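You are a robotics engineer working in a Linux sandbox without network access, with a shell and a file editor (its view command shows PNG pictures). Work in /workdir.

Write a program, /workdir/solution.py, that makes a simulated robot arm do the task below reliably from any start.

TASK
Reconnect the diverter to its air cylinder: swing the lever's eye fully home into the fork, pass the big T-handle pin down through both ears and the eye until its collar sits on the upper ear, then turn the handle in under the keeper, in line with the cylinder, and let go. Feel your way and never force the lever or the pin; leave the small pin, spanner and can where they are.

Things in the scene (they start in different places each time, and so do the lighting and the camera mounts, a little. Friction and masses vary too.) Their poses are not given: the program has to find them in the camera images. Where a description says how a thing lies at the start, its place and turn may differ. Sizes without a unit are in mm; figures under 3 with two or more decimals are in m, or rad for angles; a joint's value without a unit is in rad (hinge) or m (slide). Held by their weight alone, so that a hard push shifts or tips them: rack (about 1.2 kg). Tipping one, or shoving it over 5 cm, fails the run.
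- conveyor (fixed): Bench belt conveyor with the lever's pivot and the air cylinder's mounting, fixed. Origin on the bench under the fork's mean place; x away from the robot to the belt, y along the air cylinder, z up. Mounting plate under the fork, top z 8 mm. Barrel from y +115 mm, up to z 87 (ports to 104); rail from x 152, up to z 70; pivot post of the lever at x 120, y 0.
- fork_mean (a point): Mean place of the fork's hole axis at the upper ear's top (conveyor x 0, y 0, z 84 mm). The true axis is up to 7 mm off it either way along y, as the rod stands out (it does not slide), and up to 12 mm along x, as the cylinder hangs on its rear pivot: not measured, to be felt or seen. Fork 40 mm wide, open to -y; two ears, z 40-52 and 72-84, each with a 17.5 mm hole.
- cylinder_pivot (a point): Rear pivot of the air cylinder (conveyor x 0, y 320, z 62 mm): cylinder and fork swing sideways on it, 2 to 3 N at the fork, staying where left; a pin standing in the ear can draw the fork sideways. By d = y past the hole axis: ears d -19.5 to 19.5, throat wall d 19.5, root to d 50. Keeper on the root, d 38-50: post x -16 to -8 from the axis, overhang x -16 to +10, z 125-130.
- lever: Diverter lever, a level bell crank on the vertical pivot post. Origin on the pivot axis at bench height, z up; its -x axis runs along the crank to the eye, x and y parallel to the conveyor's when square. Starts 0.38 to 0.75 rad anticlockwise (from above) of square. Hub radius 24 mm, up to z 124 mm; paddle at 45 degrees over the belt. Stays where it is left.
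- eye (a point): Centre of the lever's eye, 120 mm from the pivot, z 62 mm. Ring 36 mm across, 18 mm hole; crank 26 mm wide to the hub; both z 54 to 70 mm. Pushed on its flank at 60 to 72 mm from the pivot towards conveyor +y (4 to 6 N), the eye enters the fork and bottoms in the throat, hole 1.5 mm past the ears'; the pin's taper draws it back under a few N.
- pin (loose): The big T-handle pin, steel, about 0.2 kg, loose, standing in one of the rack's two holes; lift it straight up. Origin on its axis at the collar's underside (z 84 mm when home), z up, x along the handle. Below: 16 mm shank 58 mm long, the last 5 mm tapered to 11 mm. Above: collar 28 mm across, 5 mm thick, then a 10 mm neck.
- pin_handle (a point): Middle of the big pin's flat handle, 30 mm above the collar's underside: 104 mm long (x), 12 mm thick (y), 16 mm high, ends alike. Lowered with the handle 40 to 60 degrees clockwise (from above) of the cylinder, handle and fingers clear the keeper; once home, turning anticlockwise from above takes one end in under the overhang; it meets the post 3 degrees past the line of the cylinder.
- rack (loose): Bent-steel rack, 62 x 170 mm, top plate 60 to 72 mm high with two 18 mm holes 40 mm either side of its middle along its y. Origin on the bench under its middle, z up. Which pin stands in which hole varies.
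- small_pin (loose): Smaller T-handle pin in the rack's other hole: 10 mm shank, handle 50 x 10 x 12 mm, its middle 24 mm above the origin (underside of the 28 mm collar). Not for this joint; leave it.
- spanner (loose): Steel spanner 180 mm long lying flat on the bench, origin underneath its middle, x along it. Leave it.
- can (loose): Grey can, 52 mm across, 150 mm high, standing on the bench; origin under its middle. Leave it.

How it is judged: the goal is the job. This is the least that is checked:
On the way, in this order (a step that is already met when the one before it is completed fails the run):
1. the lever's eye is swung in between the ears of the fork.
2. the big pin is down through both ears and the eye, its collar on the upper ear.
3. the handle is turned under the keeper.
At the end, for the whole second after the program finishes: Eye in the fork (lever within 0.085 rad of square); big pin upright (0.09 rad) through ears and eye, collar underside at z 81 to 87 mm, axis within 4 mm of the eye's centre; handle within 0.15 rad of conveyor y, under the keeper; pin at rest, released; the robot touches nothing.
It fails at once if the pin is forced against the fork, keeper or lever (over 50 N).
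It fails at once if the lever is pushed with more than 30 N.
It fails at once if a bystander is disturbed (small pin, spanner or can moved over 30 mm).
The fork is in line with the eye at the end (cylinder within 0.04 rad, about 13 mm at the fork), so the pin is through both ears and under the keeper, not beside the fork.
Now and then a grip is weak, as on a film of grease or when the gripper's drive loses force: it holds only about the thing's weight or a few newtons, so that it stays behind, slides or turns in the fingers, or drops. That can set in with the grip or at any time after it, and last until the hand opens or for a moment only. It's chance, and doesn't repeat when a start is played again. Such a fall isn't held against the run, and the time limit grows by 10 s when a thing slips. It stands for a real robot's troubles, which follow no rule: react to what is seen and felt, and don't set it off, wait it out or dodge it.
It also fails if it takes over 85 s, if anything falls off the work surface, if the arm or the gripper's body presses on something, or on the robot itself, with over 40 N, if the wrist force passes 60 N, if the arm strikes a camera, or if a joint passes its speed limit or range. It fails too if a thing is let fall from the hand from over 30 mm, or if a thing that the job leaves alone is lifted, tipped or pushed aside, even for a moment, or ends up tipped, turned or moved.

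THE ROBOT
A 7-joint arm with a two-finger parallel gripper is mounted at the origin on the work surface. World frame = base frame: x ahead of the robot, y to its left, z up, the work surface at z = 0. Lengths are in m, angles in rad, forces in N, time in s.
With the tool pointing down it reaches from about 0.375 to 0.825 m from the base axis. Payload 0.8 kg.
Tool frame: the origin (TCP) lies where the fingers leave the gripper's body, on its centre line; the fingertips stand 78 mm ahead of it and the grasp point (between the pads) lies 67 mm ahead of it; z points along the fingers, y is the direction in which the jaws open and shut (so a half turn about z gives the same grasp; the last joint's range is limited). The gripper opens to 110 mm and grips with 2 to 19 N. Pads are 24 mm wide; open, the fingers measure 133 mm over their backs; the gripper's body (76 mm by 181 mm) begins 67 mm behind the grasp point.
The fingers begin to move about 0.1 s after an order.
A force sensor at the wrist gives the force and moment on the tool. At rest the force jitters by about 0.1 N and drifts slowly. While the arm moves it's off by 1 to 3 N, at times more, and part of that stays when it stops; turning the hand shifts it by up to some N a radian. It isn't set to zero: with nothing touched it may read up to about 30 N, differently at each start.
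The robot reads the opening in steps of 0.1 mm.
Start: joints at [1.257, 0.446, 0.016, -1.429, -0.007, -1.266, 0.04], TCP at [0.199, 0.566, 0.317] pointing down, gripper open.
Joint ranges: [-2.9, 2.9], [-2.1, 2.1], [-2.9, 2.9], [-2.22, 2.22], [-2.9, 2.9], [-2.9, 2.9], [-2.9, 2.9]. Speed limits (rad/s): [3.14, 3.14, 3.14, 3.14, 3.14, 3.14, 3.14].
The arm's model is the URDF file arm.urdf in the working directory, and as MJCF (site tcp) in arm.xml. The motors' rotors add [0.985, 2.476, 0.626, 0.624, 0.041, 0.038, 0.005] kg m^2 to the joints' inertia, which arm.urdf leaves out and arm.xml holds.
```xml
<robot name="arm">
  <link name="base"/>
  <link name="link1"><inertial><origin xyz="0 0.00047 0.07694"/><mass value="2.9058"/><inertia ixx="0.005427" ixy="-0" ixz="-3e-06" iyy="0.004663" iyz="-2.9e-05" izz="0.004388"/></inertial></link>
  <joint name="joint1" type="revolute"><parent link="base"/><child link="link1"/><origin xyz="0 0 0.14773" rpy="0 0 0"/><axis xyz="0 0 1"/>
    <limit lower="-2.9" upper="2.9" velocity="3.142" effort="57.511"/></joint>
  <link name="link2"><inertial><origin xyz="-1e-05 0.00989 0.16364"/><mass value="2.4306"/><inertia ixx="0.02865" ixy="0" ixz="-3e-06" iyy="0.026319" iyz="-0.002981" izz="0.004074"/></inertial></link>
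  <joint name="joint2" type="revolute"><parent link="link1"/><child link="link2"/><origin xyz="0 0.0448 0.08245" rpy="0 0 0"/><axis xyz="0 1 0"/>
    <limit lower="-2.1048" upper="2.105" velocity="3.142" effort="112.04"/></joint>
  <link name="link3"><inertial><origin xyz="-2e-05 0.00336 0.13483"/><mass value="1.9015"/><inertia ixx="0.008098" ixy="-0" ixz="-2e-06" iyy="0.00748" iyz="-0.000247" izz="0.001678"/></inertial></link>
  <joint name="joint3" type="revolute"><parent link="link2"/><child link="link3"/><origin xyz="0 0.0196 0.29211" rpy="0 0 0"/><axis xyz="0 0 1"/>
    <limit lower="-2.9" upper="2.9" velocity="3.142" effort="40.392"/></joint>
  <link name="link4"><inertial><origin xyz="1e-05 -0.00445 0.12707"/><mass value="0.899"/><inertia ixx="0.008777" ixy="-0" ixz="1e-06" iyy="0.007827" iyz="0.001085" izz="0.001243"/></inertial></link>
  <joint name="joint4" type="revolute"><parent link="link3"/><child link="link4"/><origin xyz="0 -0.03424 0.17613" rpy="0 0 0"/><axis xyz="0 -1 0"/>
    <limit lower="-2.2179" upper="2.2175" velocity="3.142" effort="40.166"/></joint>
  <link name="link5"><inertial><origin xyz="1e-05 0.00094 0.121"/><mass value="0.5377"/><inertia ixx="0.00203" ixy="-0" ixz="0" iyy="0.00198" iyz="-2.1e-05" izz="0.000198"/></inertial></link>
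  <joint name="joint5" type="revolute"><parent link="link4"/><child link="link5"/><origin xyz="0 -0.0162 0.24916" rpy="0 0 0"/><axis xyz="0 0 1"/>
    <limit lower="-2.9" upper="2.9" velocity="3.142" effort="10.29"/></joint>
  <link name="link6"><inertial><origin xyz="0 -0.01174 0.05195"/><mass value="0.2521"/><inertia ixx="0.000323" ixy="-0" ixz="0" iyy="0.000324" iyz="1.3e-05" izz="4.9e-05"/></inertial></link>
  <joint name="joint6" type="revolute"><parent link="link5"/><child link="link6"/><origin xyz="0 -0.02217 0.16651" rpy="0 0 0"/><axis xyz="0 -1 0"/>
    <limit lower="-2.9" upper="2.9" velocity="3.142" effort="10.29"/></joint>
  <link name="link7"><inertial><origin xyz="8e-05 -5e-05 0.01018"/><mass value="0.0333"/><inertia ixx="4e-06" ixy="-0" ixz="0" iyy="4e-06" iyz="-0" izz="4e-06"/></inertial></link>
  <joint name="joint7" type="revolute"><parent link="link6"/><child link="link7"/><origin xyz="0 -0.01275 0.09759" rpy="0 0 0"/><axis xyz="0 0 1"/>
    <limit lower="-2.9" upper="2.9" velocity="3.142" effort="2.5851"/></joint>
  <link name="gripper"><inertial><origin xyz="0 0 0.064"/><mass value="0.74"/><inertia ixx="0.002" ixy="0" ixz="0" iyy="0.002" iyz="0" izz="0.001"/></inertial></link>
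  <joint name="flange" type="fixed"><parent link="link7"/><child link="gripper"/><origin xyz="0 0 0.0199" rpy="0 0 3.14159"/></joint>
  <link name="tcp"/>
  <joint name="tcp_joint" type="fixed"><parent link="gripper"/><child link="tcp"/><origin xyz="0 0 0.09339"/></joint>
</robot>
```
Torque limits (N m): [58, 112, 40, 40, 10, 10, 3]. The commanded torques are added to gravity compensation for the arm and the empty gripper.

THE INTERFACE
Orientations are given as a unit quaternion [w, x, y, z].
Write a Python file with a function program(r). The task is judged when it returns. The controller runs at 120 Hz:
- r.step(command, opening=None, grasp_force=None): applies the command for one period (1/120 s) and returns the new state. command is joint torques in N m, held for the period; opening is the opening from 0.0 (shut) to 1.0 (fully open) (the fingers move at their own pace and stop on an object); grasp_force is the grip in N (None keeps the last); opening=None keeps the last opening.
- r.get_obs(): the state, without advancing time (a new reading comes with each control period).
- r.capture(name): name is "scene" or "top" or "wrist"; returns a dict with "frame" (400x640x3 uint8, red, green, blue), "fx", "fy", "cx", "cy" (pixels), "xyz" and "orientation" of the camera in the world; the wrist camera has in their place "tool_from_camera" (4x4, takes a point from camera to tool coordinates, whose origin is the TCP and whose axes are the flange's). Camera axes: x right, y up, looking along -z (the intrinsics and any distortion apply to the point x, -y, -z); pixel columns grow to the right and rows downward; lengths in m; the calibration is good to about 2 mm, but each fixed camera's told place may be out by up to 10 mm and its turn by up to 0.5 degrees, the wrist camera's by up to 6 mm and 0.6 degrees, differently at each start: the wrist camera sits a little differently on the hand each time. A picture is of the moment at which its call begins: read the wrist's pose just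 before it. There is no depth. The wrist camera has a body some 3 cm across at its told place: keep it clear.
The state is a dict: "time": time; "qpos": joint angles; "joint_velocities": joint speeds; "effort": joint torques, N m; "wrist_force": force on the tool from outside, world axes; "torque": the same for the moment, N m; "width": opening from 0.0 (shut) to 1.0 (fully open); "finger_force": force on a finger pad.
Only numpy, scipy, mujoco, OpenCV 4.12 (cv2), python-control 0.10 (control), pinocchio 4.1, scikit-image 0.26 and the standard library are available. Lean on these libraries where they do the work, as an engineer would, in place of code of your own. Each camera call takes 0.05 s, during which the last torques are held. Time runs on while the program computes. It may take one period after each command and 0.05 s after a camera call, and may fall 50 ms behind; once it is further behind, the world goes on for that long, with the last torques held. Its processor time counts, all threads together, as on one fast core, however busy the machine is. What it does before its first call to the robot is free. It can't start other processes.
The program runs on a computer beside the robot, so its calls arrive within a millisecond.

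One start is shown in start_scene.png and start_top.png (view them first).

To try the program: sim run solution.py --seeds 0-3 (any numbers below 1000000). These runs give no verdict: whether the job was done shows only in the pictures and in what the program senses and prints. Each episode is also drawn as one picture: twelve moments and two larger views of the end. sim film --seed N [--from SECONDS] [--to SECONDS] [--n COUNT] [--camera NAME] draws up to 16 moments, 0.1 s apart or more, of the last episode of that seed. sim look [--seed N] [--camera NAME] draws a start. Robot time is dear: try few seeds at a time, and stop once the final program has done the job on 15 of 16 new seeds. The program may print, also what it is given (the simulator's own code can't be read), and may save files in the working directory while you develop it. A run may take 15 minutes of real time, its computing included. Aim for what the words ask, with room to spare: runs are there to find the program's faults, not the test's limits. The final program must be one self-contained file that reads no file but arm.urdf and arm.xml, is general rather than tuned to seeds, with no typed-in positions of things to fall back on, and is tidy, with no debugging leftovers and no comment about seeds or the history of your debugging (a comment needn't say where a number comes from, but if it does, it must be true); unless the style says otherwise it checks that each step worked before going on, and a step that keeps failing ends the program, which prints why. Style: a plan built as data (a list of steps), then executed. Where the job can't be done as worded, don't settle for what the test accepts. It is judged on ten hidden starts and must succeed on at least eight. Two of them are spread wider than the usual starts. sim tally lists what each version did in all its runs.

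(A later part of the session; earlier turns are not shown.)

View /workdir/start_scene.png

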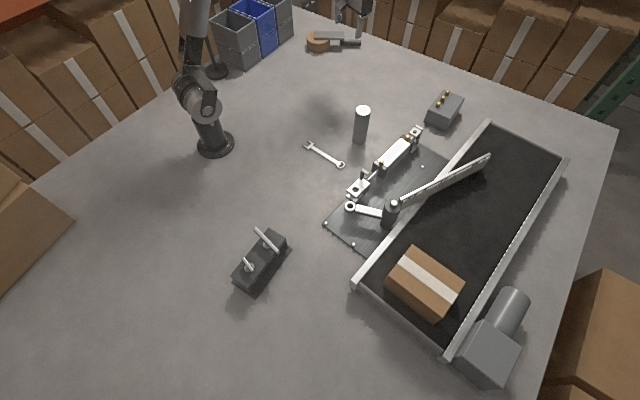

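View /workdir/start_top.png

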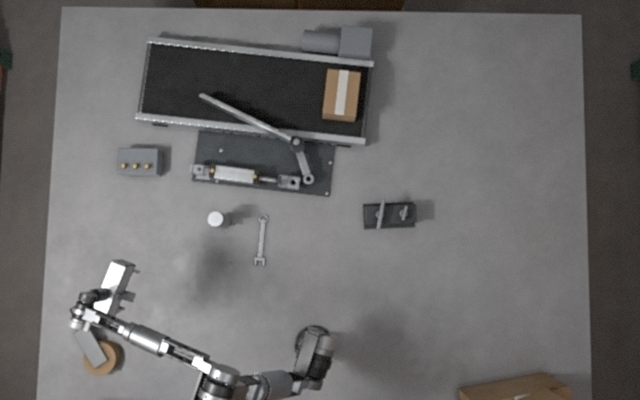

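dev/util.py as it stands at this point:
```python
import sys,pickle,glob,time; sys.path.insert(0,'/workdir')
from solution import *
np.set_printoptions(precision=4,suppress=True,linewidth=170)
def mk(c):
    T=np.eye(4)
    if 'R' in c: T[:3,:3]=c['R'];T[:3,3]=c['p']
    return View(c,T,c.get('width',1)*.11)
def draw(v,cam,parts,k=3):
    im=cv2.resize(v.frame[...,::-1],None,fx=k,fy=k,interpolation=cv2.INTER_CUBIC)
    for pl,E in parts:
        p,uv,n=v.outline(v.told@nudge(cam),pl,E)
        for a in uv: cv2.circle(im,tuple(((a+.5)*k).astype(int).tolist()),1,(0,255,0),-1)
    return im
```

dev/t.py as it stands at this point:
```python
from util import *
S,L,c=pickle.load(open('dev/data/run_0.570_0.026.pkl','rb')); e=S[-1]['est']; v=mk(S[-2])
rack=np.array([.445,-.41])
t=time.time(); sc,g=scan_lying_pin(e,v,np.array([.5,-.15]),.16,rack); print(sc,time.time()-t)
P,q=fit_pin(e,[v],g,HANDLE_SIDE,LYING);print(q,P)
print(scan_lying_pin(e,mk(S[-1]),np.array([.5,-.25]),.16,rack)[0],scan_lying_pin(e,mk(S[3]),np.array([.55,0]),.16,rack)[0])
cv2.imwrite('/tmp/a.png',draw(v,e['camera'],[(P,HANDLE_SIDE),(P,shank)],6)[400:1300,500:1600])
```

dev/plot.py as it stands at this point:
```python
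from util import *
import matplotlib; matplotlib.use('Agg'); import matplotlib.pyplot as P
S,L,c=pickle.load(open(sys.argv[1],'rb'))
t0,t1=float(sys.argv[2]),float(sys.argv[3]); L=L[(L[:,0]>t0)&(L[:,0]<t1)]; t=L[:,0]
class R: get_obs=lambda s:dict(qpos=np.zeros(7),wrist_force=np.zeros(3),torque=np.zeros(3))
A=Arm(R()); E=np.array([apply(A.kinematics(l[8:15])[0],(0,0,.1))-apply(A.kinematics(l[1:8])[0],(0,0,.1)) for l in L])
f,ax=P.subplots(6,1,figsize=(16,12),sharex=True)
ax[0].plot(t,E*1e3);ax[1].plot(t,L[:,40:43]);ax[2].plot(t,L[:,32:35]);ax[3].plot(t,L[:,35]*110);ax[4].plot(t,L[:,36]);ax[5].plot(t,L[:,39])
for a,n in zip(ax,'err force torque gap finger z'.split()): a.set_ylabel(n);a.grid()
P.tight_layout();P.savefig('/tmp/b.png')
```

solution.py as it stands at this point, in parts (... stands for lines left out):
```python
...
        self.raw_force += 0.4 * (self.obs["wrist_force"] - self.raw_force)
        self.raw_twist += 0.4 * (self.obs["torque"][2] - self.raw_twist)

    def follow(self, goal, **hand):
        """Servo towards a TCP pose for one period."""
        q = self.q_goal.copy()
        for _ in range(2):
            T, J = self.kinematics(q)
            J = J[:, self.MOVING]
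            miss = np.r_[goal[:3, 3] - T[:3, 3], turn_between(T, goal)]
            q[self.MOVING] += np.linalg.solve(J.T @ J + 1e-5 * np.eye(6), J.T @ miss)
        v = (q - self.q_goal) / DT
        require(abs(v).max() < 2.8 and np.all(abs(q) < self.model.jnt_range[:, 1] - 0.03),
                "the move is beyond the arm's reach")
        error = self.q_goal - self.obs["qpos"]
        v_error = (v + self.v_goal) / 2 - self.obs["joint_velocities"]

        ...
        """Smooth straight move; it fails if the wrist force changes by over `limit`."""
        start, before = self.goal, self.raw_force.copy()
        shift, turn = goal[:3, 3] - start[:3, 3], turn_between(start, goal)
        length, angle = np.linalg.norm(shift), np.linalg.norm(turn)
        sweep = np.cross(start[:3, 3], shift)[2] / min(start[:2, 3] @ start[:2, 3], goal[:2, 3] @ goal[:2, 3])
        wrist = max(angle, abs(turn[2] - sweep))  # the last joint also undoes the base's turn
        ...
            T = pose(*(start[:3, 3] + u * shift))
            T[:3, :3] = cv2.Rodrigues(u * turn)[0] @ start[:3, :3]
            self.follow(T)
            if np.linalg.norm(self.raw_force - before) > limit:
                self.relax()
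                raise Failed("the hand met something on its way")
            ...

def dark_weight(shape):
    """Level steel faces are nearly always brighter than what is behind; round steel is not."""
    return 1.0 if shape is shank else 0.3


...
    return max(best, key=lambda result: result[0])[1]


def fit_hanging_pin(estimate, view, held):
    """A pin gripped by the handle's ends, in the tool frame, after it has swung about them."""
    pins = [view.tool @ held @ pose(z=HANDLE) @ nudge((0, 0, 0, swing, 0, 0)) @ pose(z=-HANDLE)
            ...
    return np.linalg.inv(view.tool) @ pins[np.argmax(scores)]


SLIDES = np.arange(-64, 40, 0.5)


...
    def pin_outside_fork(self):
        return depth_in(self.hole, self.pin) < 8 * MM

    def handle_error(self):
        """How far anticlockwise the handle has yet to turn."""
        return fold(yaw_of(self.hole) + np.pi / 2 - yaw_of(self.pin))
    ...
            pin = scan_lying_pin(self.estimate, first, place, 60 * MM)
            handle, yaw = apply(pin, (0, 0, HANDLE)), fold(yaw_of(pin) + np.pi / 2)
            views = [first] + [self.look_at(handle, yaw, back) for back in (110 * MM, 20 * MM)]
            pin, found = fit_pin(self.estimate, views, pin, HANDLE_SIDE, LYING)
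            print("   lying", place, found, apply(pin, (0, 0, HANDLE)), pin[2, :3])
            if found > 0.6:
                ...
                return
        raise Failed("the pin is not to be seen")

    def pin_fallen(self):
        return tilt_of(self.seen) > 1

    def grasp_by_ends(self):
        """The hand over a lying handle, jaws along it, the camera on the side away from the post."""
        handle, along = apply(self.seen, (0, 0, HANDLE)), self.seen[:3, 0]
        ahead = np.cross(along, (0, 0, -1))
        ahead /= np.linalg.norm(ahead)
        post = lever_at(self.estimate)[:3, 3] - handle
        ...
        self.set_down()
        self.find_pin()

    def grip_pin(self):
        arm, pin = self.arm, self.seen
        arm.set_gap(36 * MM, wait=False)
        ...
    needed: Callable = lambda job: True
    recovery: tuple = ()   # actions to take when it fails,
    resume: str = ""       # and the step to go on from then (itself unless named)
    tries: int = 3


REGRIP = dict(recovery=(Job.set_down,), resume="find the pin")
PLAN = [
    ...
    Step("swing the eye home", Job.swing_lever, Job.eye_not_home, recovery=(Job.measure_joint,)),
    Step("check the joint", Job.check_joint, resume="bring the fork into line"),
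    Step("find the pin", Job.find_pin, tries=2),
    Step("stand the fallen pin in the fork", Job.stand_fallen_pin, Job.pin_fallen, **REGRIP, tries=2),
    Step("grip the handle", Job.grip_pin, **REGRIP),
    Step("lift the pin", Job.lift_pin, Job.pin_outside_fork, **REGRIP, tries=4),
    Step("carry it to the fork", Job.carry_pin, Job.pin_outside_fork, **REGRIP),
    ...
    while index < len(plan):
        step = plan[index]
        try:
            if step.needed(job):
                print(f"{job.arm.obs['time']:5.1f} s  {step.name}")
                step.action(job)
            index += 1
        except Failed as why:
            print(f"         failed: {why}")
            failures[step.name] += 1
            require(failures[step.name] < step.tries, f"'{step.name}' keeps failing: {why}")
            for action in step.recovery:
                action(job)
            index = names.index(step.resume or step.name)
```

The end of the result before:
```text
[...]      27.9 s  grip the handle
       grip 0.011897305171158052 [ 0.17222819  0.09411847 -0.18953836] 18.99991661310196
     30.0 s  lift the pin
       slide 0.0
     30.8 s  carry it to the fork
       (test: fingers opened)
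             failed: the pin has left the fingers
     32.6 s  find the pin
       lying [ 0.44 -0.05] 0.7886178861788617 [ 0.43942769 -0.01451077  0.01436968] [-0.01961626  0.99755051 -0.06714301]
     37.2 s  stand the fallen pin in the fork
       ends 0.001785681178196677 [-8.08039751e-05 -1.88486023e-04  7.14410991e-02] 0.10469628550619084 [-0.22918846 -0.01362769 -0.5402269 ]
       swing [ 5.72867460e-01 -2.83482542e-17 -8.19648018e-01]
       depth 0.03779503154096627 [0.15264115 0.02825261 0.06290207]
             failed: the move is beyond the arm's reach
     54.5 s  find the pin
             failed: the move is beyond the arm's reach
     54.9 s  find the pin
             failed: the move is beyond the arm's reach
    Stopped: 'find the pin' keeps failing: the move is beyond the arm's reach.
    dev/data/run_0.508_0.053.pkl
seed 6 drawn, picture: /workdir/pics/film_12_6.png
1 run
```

```bash
cd /workdir; cat > dev/t.py <<'E'
from util import *
S,L,c=pickle.load(open('dev/data/run_0.508_0.053.pkl','rb')); e=S[-1]['est']
for l in L[L[:,0]>37][::50]: print(l[0].round(1),l[1:8].round(2),abs(l[15:22]).max().round(2),(l[35]*110).round(1),l[37:43].round(3))
print(L[-1,1:8]); i=abs(L[:,15:22]).max(1).argmax(); print(L[i,0],L[i,15:22])
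print([(s['name'],round(s['t'],1)) for s in S])
H=[s for s in S if s['held'] is not None and s['width']>.8]
ims=[]
for s in H:
    v=mk(s); h=fit_hanging_pin(e,v,s['held']); print(h[:3,2]); ims.append(draw(v,e['camera'],[(v.tool@h,shank),(v.tool@h,HANDLE_TOP)],3)[200:1100,500:1400])
cv2.imwrite('/tmp/a.png',np.hstack(ims))
E
python dev/t.py; python dev/plot.py dev/data/run_0.508_0.053.pkl 21 27;  sim film --seed 6 --from 39 --to 55 --n 16
```

View /tmp/a.png

View /workdir/pics/film_12_6.png

View /tmp/b.png

```text
37.0 [-0.04  0.18  0.02 -1.97 -0.   -1.   -1.21] 0.08 110.0 [ 0.432 -0.034  0.255  0.173  1.536  0.117]
37.5 [-0.04  0.18  0.02 -1.97 -0.   -1.   -1.19] 0.17 110.0 [ 0.432 -0.033  0.255 -0.326  0.125 -0.007]
37.9 [-0.04  0.18  0.02 -1.97 -0.   -1.   -0.95] 0.93 110.0 [ 0.433 -0.032  0.255  0.062 -0.142 -0.063]
38.3 [-0.03  0.18  0.02 -1.96  0.   -0.99 -0.36] 1.67 110.0 [ 0.434 -0.028  0.255  0.369  0.058  0.48 ]
38.7 [-0.02  0.18  0.02 -1.97  0.   -0.99  0.47] 1.92 110.0 [ 0.435 -0.023  0.255  0.525 -0.306  0.734]
39.1 [-0.01  0.18  0.02 -1.97 -0.   -0.98  1.27] 1.55 110.0 [ 0.437 -0.018  0.255 -1.231 -0.101  0.386]
39.6 [ 0.    0.18  0.02 -1.97 -0.01 -0.98  1.79] 0.75 110.0 [ 0.438 -0.015  0.255 -0.372 -0.776  0.109]
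40.0 [ 0.01  0.18  0.02 -1.96 -0.01 -0.98  1.96] 0.06 110.0 [ 0.438 -0.014  0.255 -0.676 -0.633 -0.038]
40.4 [ 0.01  0.23  0.02 -2.01 -0.01 -0.89  1.96] 0.67 110.0 [ 0.438 -0.014  0.219 -1.435 -0.876 -0.153]
40.8 [ 0.01  0.33  0.02 -2.07 -0.02 -0.72  1.97] 0.0 110.0 [ 0.438 -0.014  0.153 -0.768 -0.73  -0.017]
41.2 [ 0.01  0.35  0.02 -2.08 -0.02 -0.69  1.97] 0.11 110.0 [ 0.438 -0.014  0.144  0.175  0.003  0.148]
41.6 [ 0.01  0.39  0.02 -2.09 -0.02 -0.65  1.97] 0.11 110.0 [ 0.438 -0.014  0.126  0.096  0.246  0.04 ]
42.1 [ 0.01  0.42  0.02 -2.1  -0.02 -0.6   1.97] 0.11 110.0 [ 0.438 -0.014  0.108 -0.383 -0.331  0.153]
42.5 [ 0.01  0.46  0.02 -2.11 -0.03 -0.55  1.98] 0.1 110.0 [ 0.438 -0.014  0.09  -0.195 -0.252  0.27 ]
42.9 [ 0.01  0.47  0.02 -2.11 -0.03 -0.54  1.98] 0.03 110.0 [ 0.438 -0.014  0.085 -0.743  0.151  2.198]
43.3 [ 0.01  0.47  0.02 -2.11 -0.03 -0.54  1.98] 0.01 110.0 [ 0.438 -0.014  0.085 -1.625  0.61   5.657]
43.7 [ 0.01  0.47  0.02 -2.11 -0.03 -0.54  1.98] 0.0 110.0 [ 0.438 -0.014  0.085 -1.958  0.893  7.054]
44.1 [ 0.01  0.47  0.02 -2.11 -0.03 -0.54  1.98] 0.03 110.0 [ 0.438 -0.014  0.085  0.03   0.255  0.289]
44.6 [ 0.01  0.46  0.02 -2.11 -0.03 -0.55  1.98] 0.11 104.7 [ 0.438 -0.014  0.089 -0.385  0.076 -0.948]
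45.0 [ 0.01  0.42  0.02 -2.1  -0.02 -0.6   1.97] 0.11 104.7 [ 0.438 -0.014  0.106 -0.348 -0.225 -1.613]
45.4 [ 0.01  0.39  0.02 -2.09 -0.02 -0.64  1.97] 0.1 104.7 [ 0.438 -0.014  0.124 -0.222 -0.177 -2.071]
45.8 [ 0.01  0.36  0.02 -2.08 -0.02 -0.69  1.97] 0.11 104.6 [ 0.438 -0.014  0.141 -0.374  0.022 -1.244]
46.2 [ 0.01  0.33  0.02 -2.07 -0.02 -0.73  1.97] 0.1 104.6 [ 0.438 -0.014  0.158  0.316  0.01  -1.97 ]
46.6 [ 0.01  0.3   0.02 -2.05 -0.02 -0.77  1.96] 0.1 104.6 [ 0.438 -0.014  0.175 -0.246  0.089 -2.017]
47.1 [ 0.01  0.29  0.02 -2.05 -0.02 -0.79  1.96] 0.0 104.6 [ 0.438 -0.014  0.181 -0.097  0.035 -2.017]
47.5 [ 0.01  0.29  0.02 -2.05 -0.02 -0.79  1.96] 0.0 104.6 [ 0.438 -0.014  0.181 -0.109 -0.047 -2.121]
47.9 [ 0.01  0.29  0.02 -2.05 -0.02 -0.79  1.96] 0.0 104.0 [ 0.438 -0.014  0.181  0.031  0.03  -2.035]
48.4 [ 0.01  0.25  0.02 -2.02 -0.01 -0.86  1.96] 0.27 104.0 [ 0.438 -0.014  0.207 -0.256  0.29  -1.959]
48.8 [ 0.01  0.18  0.02 -1.97 -0.01 -0.97  1.96] 0.25 104.0 [ 0.438 -0.014  0.251 -0.108  0.22  -2.63 ]
49.2 [ 0.01  0.16  0.02 -1.94 -0.02 -1.03  1.96] 0.15 104.0 [ 0.439 -0.013  0.274 -0.386 -0.317 -1.945]
49.7 [ 0.28  0.2   0.02 -1.96 -0.41 -0.99  1.96] 1.37 104.0 [ 0.46   0.046  0.27  -0.51   0.011 -1.64 ]
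50.1 [ 0.46  0.25  0.02 -2.   -0.77 -0.97  1.93] 0.11 104.0 [ 0.479  0.099  0.267  0.88   0.629 -1.83 ]
50.5 [ 0.46  0.26  0.02 -2.   -0.77 -0.97  1.93] 0.06 104.0 [0.479 0.099 0.266 0.08  0.2   1.051]
50.9 [ 0.46  0.28  0.02 -2.02 -0.79 -0.93  1.97] 0.09 104.0 [ 0.479  0.099  0.248 -0.098 -0.147  0.208]
51.3 [ 0.46  0.31  0.02 -2.04 -0.82 -0.9   2.01] 0.1 104.0 [ 0.479  0.099  0.23  -0.16  -0.171 -0.047]
51.7 [ 0.46  0.34  0.02 -2.06 -0.85 -0.87  2.06] 0.1 104.0 [ 0.479  0.099  0.211  0.517 -0.356  0.279]
52.2 [ 0.46  0.36  0.02 -2.08 -0.88 -0.84  2.1 ] 0.06 104.0 [0.479 0.099 0.194 0.451 0.322 0.042]
52.6 [ 0.45  0.39  0.02 -2.09 -0.91 -0.82  2.13] 0.1 104.0 [ 0.479  0.099  0.182  0.065 -0.165  0.362]
53.0 [ 0.45  0.4   0.02 -2.09 -0.92 -0.8   2.16] 0.0 104.0 [ 0.479  0.099  0.173 -0.953  0.687  8.505]
53.4 [ 0.45  0.4   0.02 -2.09 -0.92 -0.8   2.16] 0.0 110.0 [ 0.479  0.099  0.173  0.082 -0.108  2.139]
53.8 [ 0.46  0.31  0.02 -2.04 -0.82 -0.9   2.01] 0.53 110.0 [ 0.479  0.099  0.23  -1.014 -0.66   2.878]
54.2 [ 0.46  0.26  0.02 -2.02 -0.78 -0.93  1.92] 0.55 110.0 [0.478 0.098 0.255 0.051 0.243 1.83 ]
54.7 [ 0.38  0.19  0.02 -2.05 -0.61 -0.8   1.39] 0.2 110.0 [ 0.467  0.083  0.255 -0.052  0.233  1.547]
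55.1 [ 0.3   0.16  0.02 -2.05 -0.4  -0.77  0.9 ] 1.81 110.0 [0.458 0.071 0.255 0.386 0.231 2.017]
[ 0.275   0.1578  0.0157 -2.0413 -0.3234 -0.783   0.722 ]
55.15 [-0.4335 -0.0577  0.0002  0.1526  1.18   -0.2196 -2.614 ]
[('top', 0.1), ('scene', 0.3), ('wrist', 3.3), ('wrist', 4.8), ('wrist', 6.4), ('wrist', 18.3), ('scene', 18.5), ('wrist', 20.0), ('wrist', 21.0), ('wrist', 23.1), ('wrist', 23.9), ('wrist', 26.9), ('wrist', 27.9), ('wrist', 30.0), ('wrist', 30.8), ('scene', 33.8), ('wrist', 34.8), ('wrist', 36.4), ('wrist', 37.2), ('wrist', 47.0), ('wrist', 48.1)]
[ 0.5729 -0.     -0.8196]
[ 0.5729 -0.     -0.8196]
picture: /workdir/pics/part_1_6.png
```

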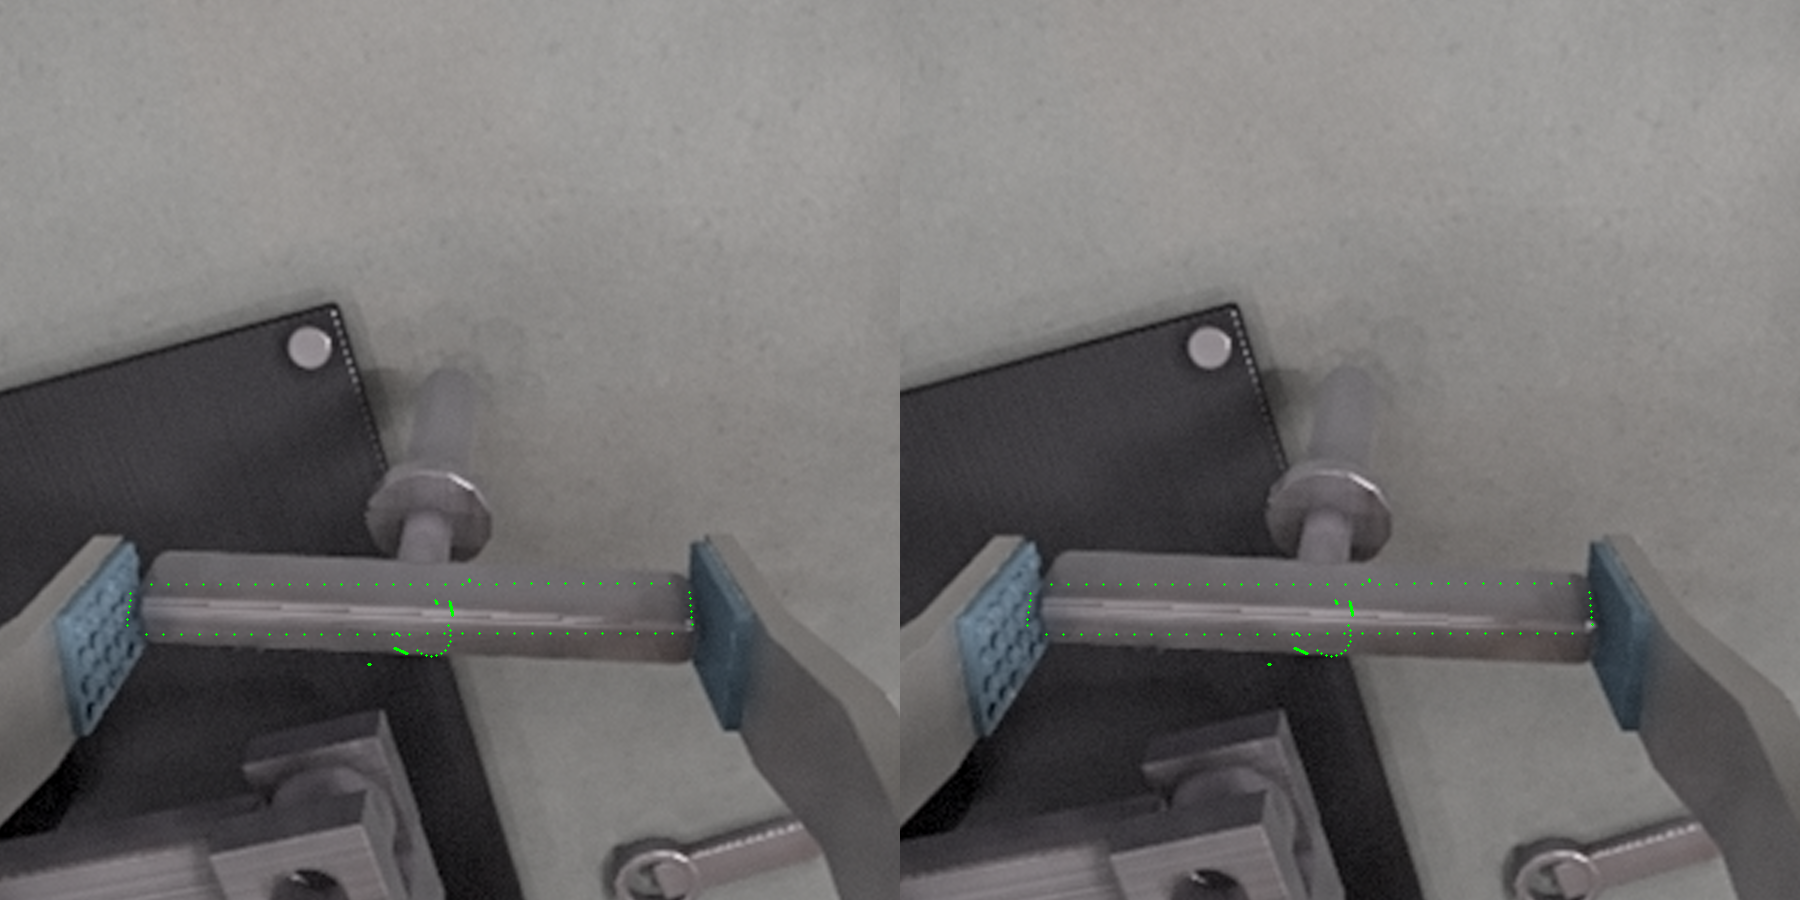

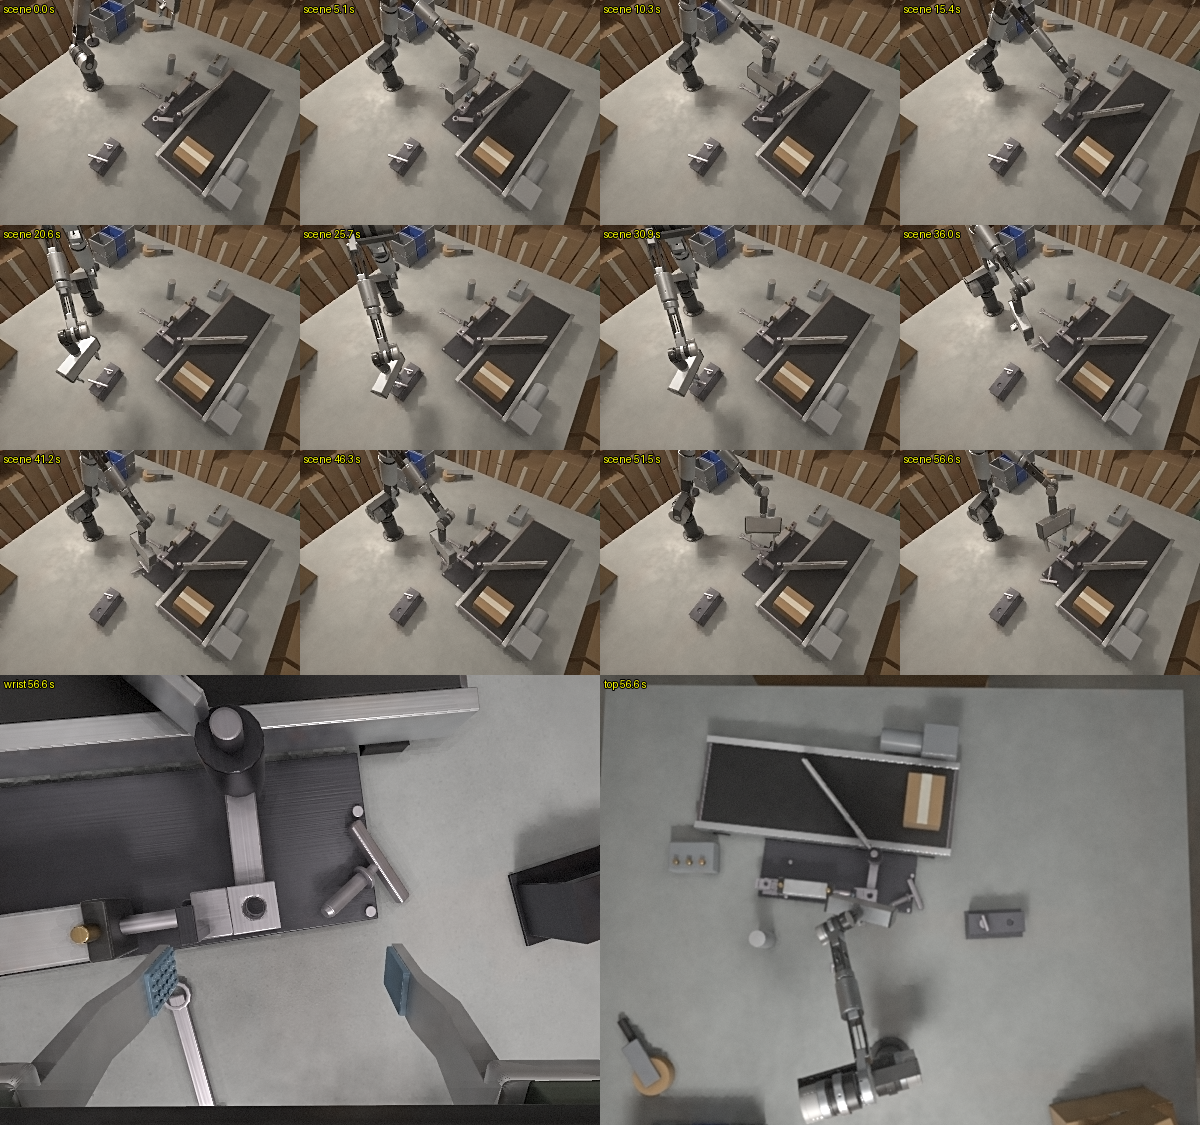

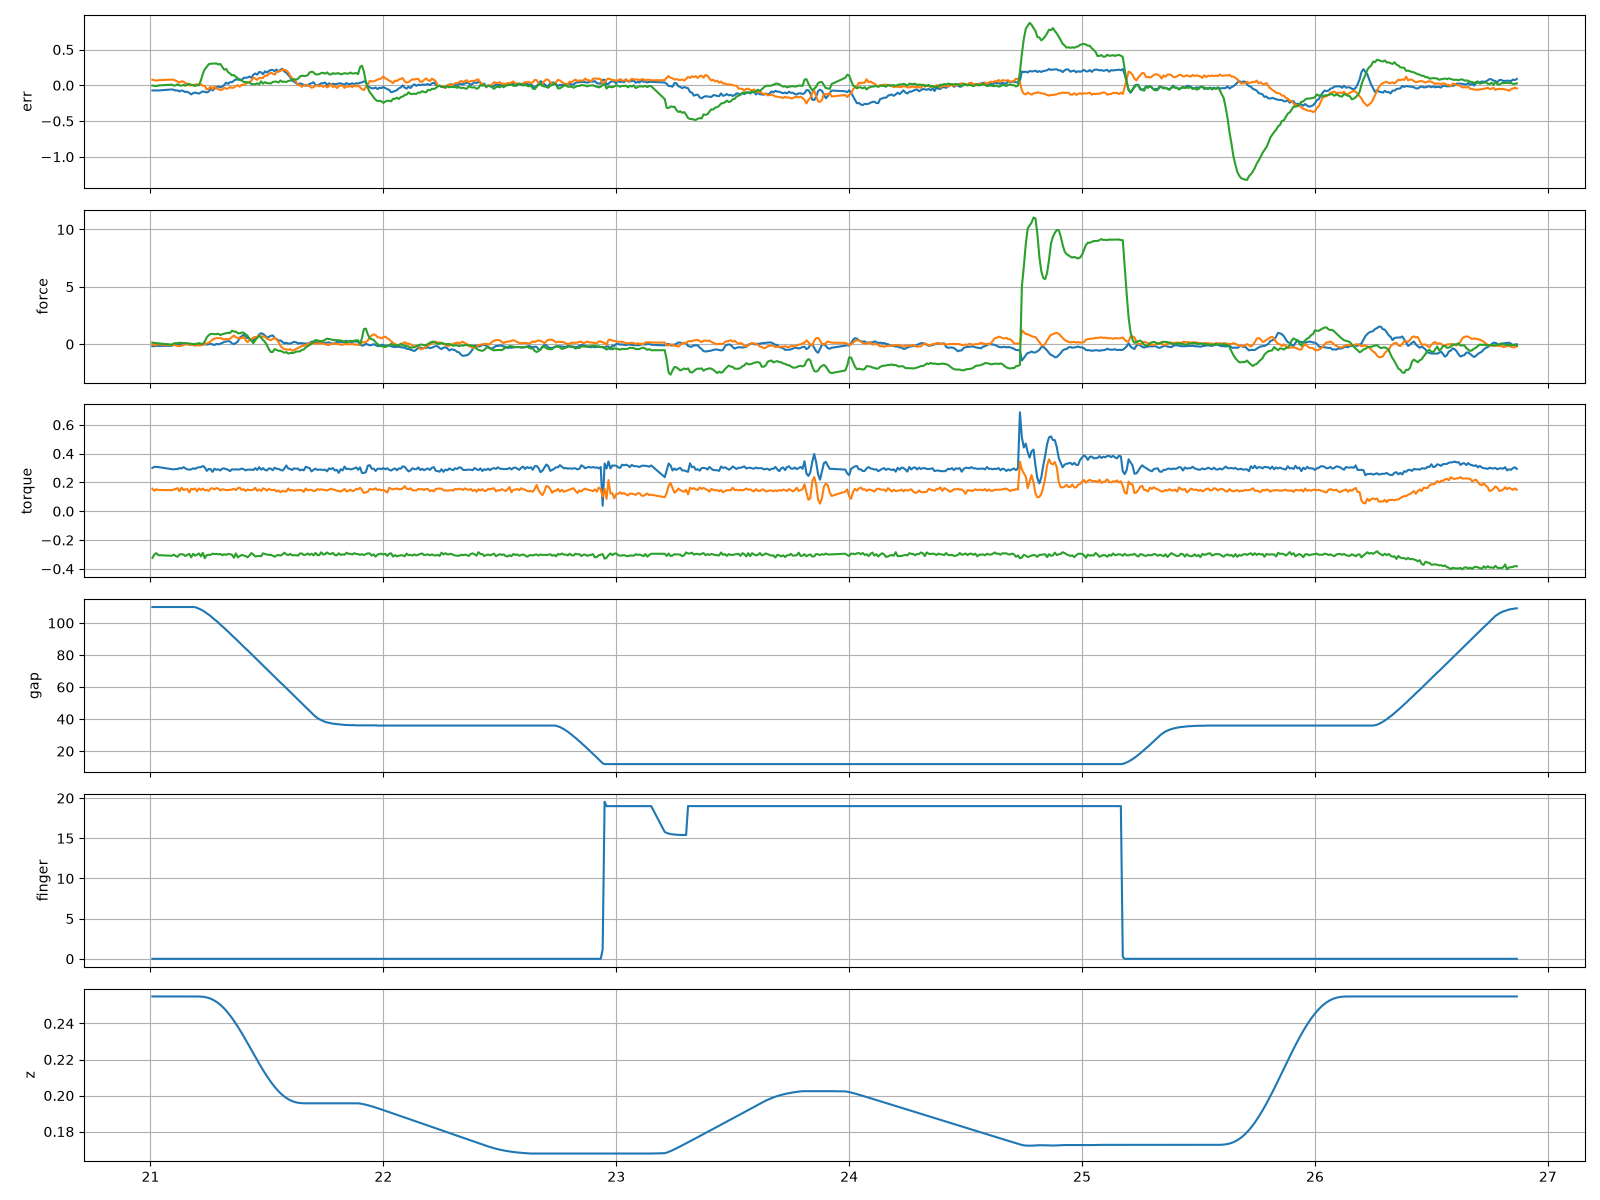

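```bash
cd /workdir; python - <<'E'
s=open('solution.py').read()
a=s.index("def fit_hanging_pin"); b=s.index("SLIDES = np")
s=s[:a]+'''def fit_hanging_pin(estimate, view, plumb):
    """The pose of a pin gripped by the handle's ends, its tip swung from `plumb` towards the camera."""
    pins = [plumb @ pose(z=HANDLE) @ nudge((0, 0, 0, swing, 0, 0)) @ pose(z=-HANDLE)
            for swing in np.arange(-0.1, 1.1, 0.015)]
    scores = [scan(view, estimate["camera"], pin, hanging_pin, shift_grid(2 * MM, MM)).max() for pin in pins]
    return fit_pin(estimate, [view], pins[np.argmax(scores)], hanging_pin, HANGING, (4, 3, 2))


'''+s[b:]
s=s.replace('''POST = np''','''def hanging_pin(eye):
    edges = np.vstack([shank(eye), COLLAR])
    covered = hidden(eye, edges[:, :3], *HANDLE_BOX) | hidden(eye, edges[:, :3], (-11, -11, 0), (11, 11, 4))
    return edges[~covered]


POST = np''',1)
s=s.replace("shape is shank","shape in (shank, hanging_pin)").replace("return 1.0 if shape in","return 1.0 if callable(shape) and shape in")
s=s.replace("\nLYING = [","\nHANGING = [0.0005, 0.0015, 0.0015, 0.1, 0.01, 0.02]\nLYING = [")
# joint-path timing
s=s.replace('''    def follow(self, goal, **hand):
        """Servo towards a TCP pose for one period."""
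        q = self.q_goal.copy()
        for _ in range(2):
            T, J = self.kinematics(q)
            J = J[:, self.MOVING]
            miss = np.r_[goal[:3, 3] - T[:3, 3], turn_between(T, goal)]
            q[self.MOVING] += np.linalg.solve(J.T @ J + 1e-5 * np.eye(6), J.T @ miss)
        v = (q - self.q_goal) / DT
        require(abs(v).max() < 2.8 and np.all(abs(q) < self.model.jnt_range[:, 1] - 0.03),
                "the move is beyond the arm's reach")
''','''    def solve(self, goal, near):
        """Joint angles for a TCP pose close to the one at `near`."""
        q = near.copy()
        for _ in range(2):
            T, J = self.kinematics(q)
            J = J[:, self.MOVING]
            miss = np.r_[goal[:3, 3] - T[:3, 3], turn_between(T, goal)]
            q[self.MOVING] += np.linalg.solve(J.T @ J + 1e-5 * np.eye(6), J.T @ miss)
        require(np.all(abs(q) < self.model.jnt_range[:, 1] - 0.02), "the move is beyond the arm's reach")
        return q

    def follow(self, goal, **hand):
        """Servo towards a TCP pose for one period."""
        q = self.solve(goal, self.q_goal)
        v = (q - self.q_goal) / DT
        require(abs(v).max() < 2.8, "the move is too fast for a joint")
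''')
a=s.index("        length, angle = np.linalg.norm(shift)"); b=s.index("            if np.linalg.norm(self.raw_force - before)")
s=s[:a]+'''
        def path(u):
            T = pose(*(start[:3, 3] + u * shift))
            T[:3, :3] = cv2.Rodrigues(u * turn)[0] @ start[:3, :3]
            return T

        joints = [self.q_goal]
        for u in np.linspace(0, 1, 9)[1:]:
            joints.append(self.solve(path(u), joints[-1]))
        length, angle = np.linalg.norm(shift), 8 * abs(np.diff(joints, axis=0)).max()
        seconds = max(length / speed, angle / 1.15, 2 * length ** 0.5, 0.7 * angle ** 0.5, 0.1)
        for u in ease(np.linspace(0, 1, round(seconds / DT) + 1)[1:]):
            self.follow(path(u))
'''+s[b:]
a=s.index("    def grasp_by_ends"); b=s.index("    def grip_pin")
s=s[:a]+'''    def grip_by_ends(self):
        """Close the jaws lightly on the ends of a lying handle, the camera on the side of the tip."""
        arm, pin = self.arm, self.seen
        across = -pin[:3, 0]
        ahead = np.cross(across, (0, 0, -1))
        ahead /= np.linalg.norm(ahead)
        grasp = pose(*apply(pin, (0, 0, HANDLE)))
        grasp[:3, :3] = np.c_[ahead, across, np.cross(ahead, across)]
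        grasp = grasp @ pose(z=8 * MM - FINGERTIP)
        rack = apply(np.linalg.inv(grasp), (*self.rack_places[0], RACK_TOP))
        require(abs(rack[0]) > 95 * MM or abs(rack[1]) > 150 * MM, "the pin lies too near the rack")
        arm.travel(hand_down(*grasp[:3, 3], (yaw_of(arm.goal) + yaw_of(grasp)) / 2))
        arm.travel(grasp)
        arm.move(shifted(grasp, (0, 0, 70 * MM)), 0.15, limit=8)
        arm.tare()
        require(arm.slide((0, 0, -70 * MM), 0.05, 5) < 7 * MM, "there is no room for the hand beside the pin")
        arm.move(shifted(arm.goal, (0, 0, MM)))
        arm.set_gap(90 * MM, force=2.2)
        pivot = apply(np.linalg.inv(arm.tool()) @ pin, (0, 0, HANDLE))
        self.held = pose(pivot[0], 0, pivot[2], np.pi / 2) @ HALF_TURN_X @ pose(z=-HANDLE)
        self.grip_width = 104 * MM
        print("   ends", pivot, arm.gap, arm.force)
        self.check_grip()

    def swing_pin_down(self):
        """Lift, so that the pin turns down in the light grip, then hold it firmly and see how it hangs."""
        self.arm.slide((0, 0, 95 * MM), 0.07, 10, watch=self.check_grip)
        self.arm.set_gap(90 * MM)
        self.check_grip()
        pin, found = fit_hanging_pin(self.estimate, self.arm.look(), self.pin)
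        self.held = np.linalg.inv(self.arm.tool()) @ pin
        print("   swing", found, self.held[:3, 2:].T)
        require(found > 0.4, "the pin is not to be seen in the hand")

    def stand_pin_in_fork(self):
        arm = self.arm
        entry = min(self.entry, self.entry @ pose(yaw=np.pi),
                    key=lambda pin: abs(yaw_of(self.hand_for(pin)) - yaw_of(arm.goal)))
        self.carry_to(entry)
        self.feel_into(entry)
        inside = arm.goal
        left = arm.slide(8 * MM * self.hole[:3, 1], 0.015, 3.5)
        arm.move(inside)
        print("   probe", left)
        require(left > MM, "the pin went down beside the fork")
        self.set_down()

'''+s[b:]
s=s.replace('''    Step("stand the fallen pin in the fork", Job.stand_fallen_pin, Job.pin_fallen, **REGRIP, tries=2),
''','''    Step("take the fallen pin by its ends", Job.grip_by_ends, Job.pin_fallen, **REGRIP, tries=2),
    Step("let it swing down", Job.swing_pin_down, Job.holding, **REGRIP, tries=2),
    Step("stand it in the fork", Job.stand_pin_in_fork, Job.holding, **REGRIP, then="find the pin"),
''')
s=s.replace('''    tries: int = 3
''','''    tries: int = 3
    then: str = ""         # the step to go on from when it has worked (the next unless named)
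''')
s=s.replace('''            if step.needed(job):
                print(f"{job.arm.obs['time']:5.1f} s  {step.name}")
                step.action(job)
            index += 1
''','''            index += 1
            if step.needed(job):
                print(f"{job.arm.obs['time']:5.1f} s  {step.name}")
                step.action(job)
                index = names.index(step.then) if step.then else index
''')
s=s.replace('''    def pin_fallen(self):
        return tilt_of(self.seen) > 1

''','')
s=s.replace('''    def handle_error(self):''','''    def pin_fallen(self):
        return tilt_of(self.seen) > 1

    def holding(self):
        return self.held is not None

    def handle_error(self):''')
s=s.replace('''            pin, found = fit_pin(self.estimate, views, pin, HANDLE_SIDE, LYING)''','''            pin, found = fit_pin(self.estimate, views, pin, HANDLE_SIDE, LYING)''')
open('solution.py','w').write(s)
E
cat > dev/t.py <<'E'
from util import *
S,L,c=pickle.load(open('dev/data/run_0.508_0.053.pkl','rb')); e=S[-1]['est']
H=[s for s in S if s['held'] is not None and s['width']>.8]
ims=[]
for s in H:
    v=mk(s); P,q=fit_hanging_pin(e,v,v.tool@s['held']); print(q,np.linalg.inv(v.tool)@P); ims.append(draw(v,e['camera'],[(P,hanging_pin),(P,HANDLE_TOP),(P,HANDLE_SIDE)],4)[500:1300,650:1650])
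print(S[-3]['seen'],S[-2]['seen'],S[-2]['R'])
cv2.imwrite('/tmp/a.png',np.hstack(ims))
E
python dev/t.py
```

View /tmp/a.png

```text
0.4107142857142857 [[-0.0024  0.9511 -0.3089  0.0079]
 [ 0.9999 -0.0009 -0.0104  0.0015]
 [-0.0101 -0.309  -0.951   0.0996]
 [ 0.      0.      0.      1.    ]]
0.4672897196261682 [[-0.0024  0.9524 -0.3047  0.008 ]
 [ 0.9999 -0.0011 -0.0114  0.0015]
 [-0.0112 -0.3047 -0.9524  0.0997]
 [ 0.      0.      0.      1.    ]]
[[ 0.9125 -0.4091  0.0003  0.4549]
 [ 0.4091  0.9125 -0.0006 -0.1958]
 [-0.      0.0007  1.      0.178 ]
 [ 0.      0.      0.      1.    ]] [[-0.9353  0.0054  0.3537  0.4288]
 [ 0.3532  0.0697  0.9329 -0.0425]
 [-0.0196  0.9976 -0.0671  0.0164]
 [ 0.      0.      0.      1.    ]] [[-0.3537 -0.9352  0.0184]
 [-0.9354  0.3537 -0.0071]
 [ 0.0001 -0.0198 -0.9998]]
```

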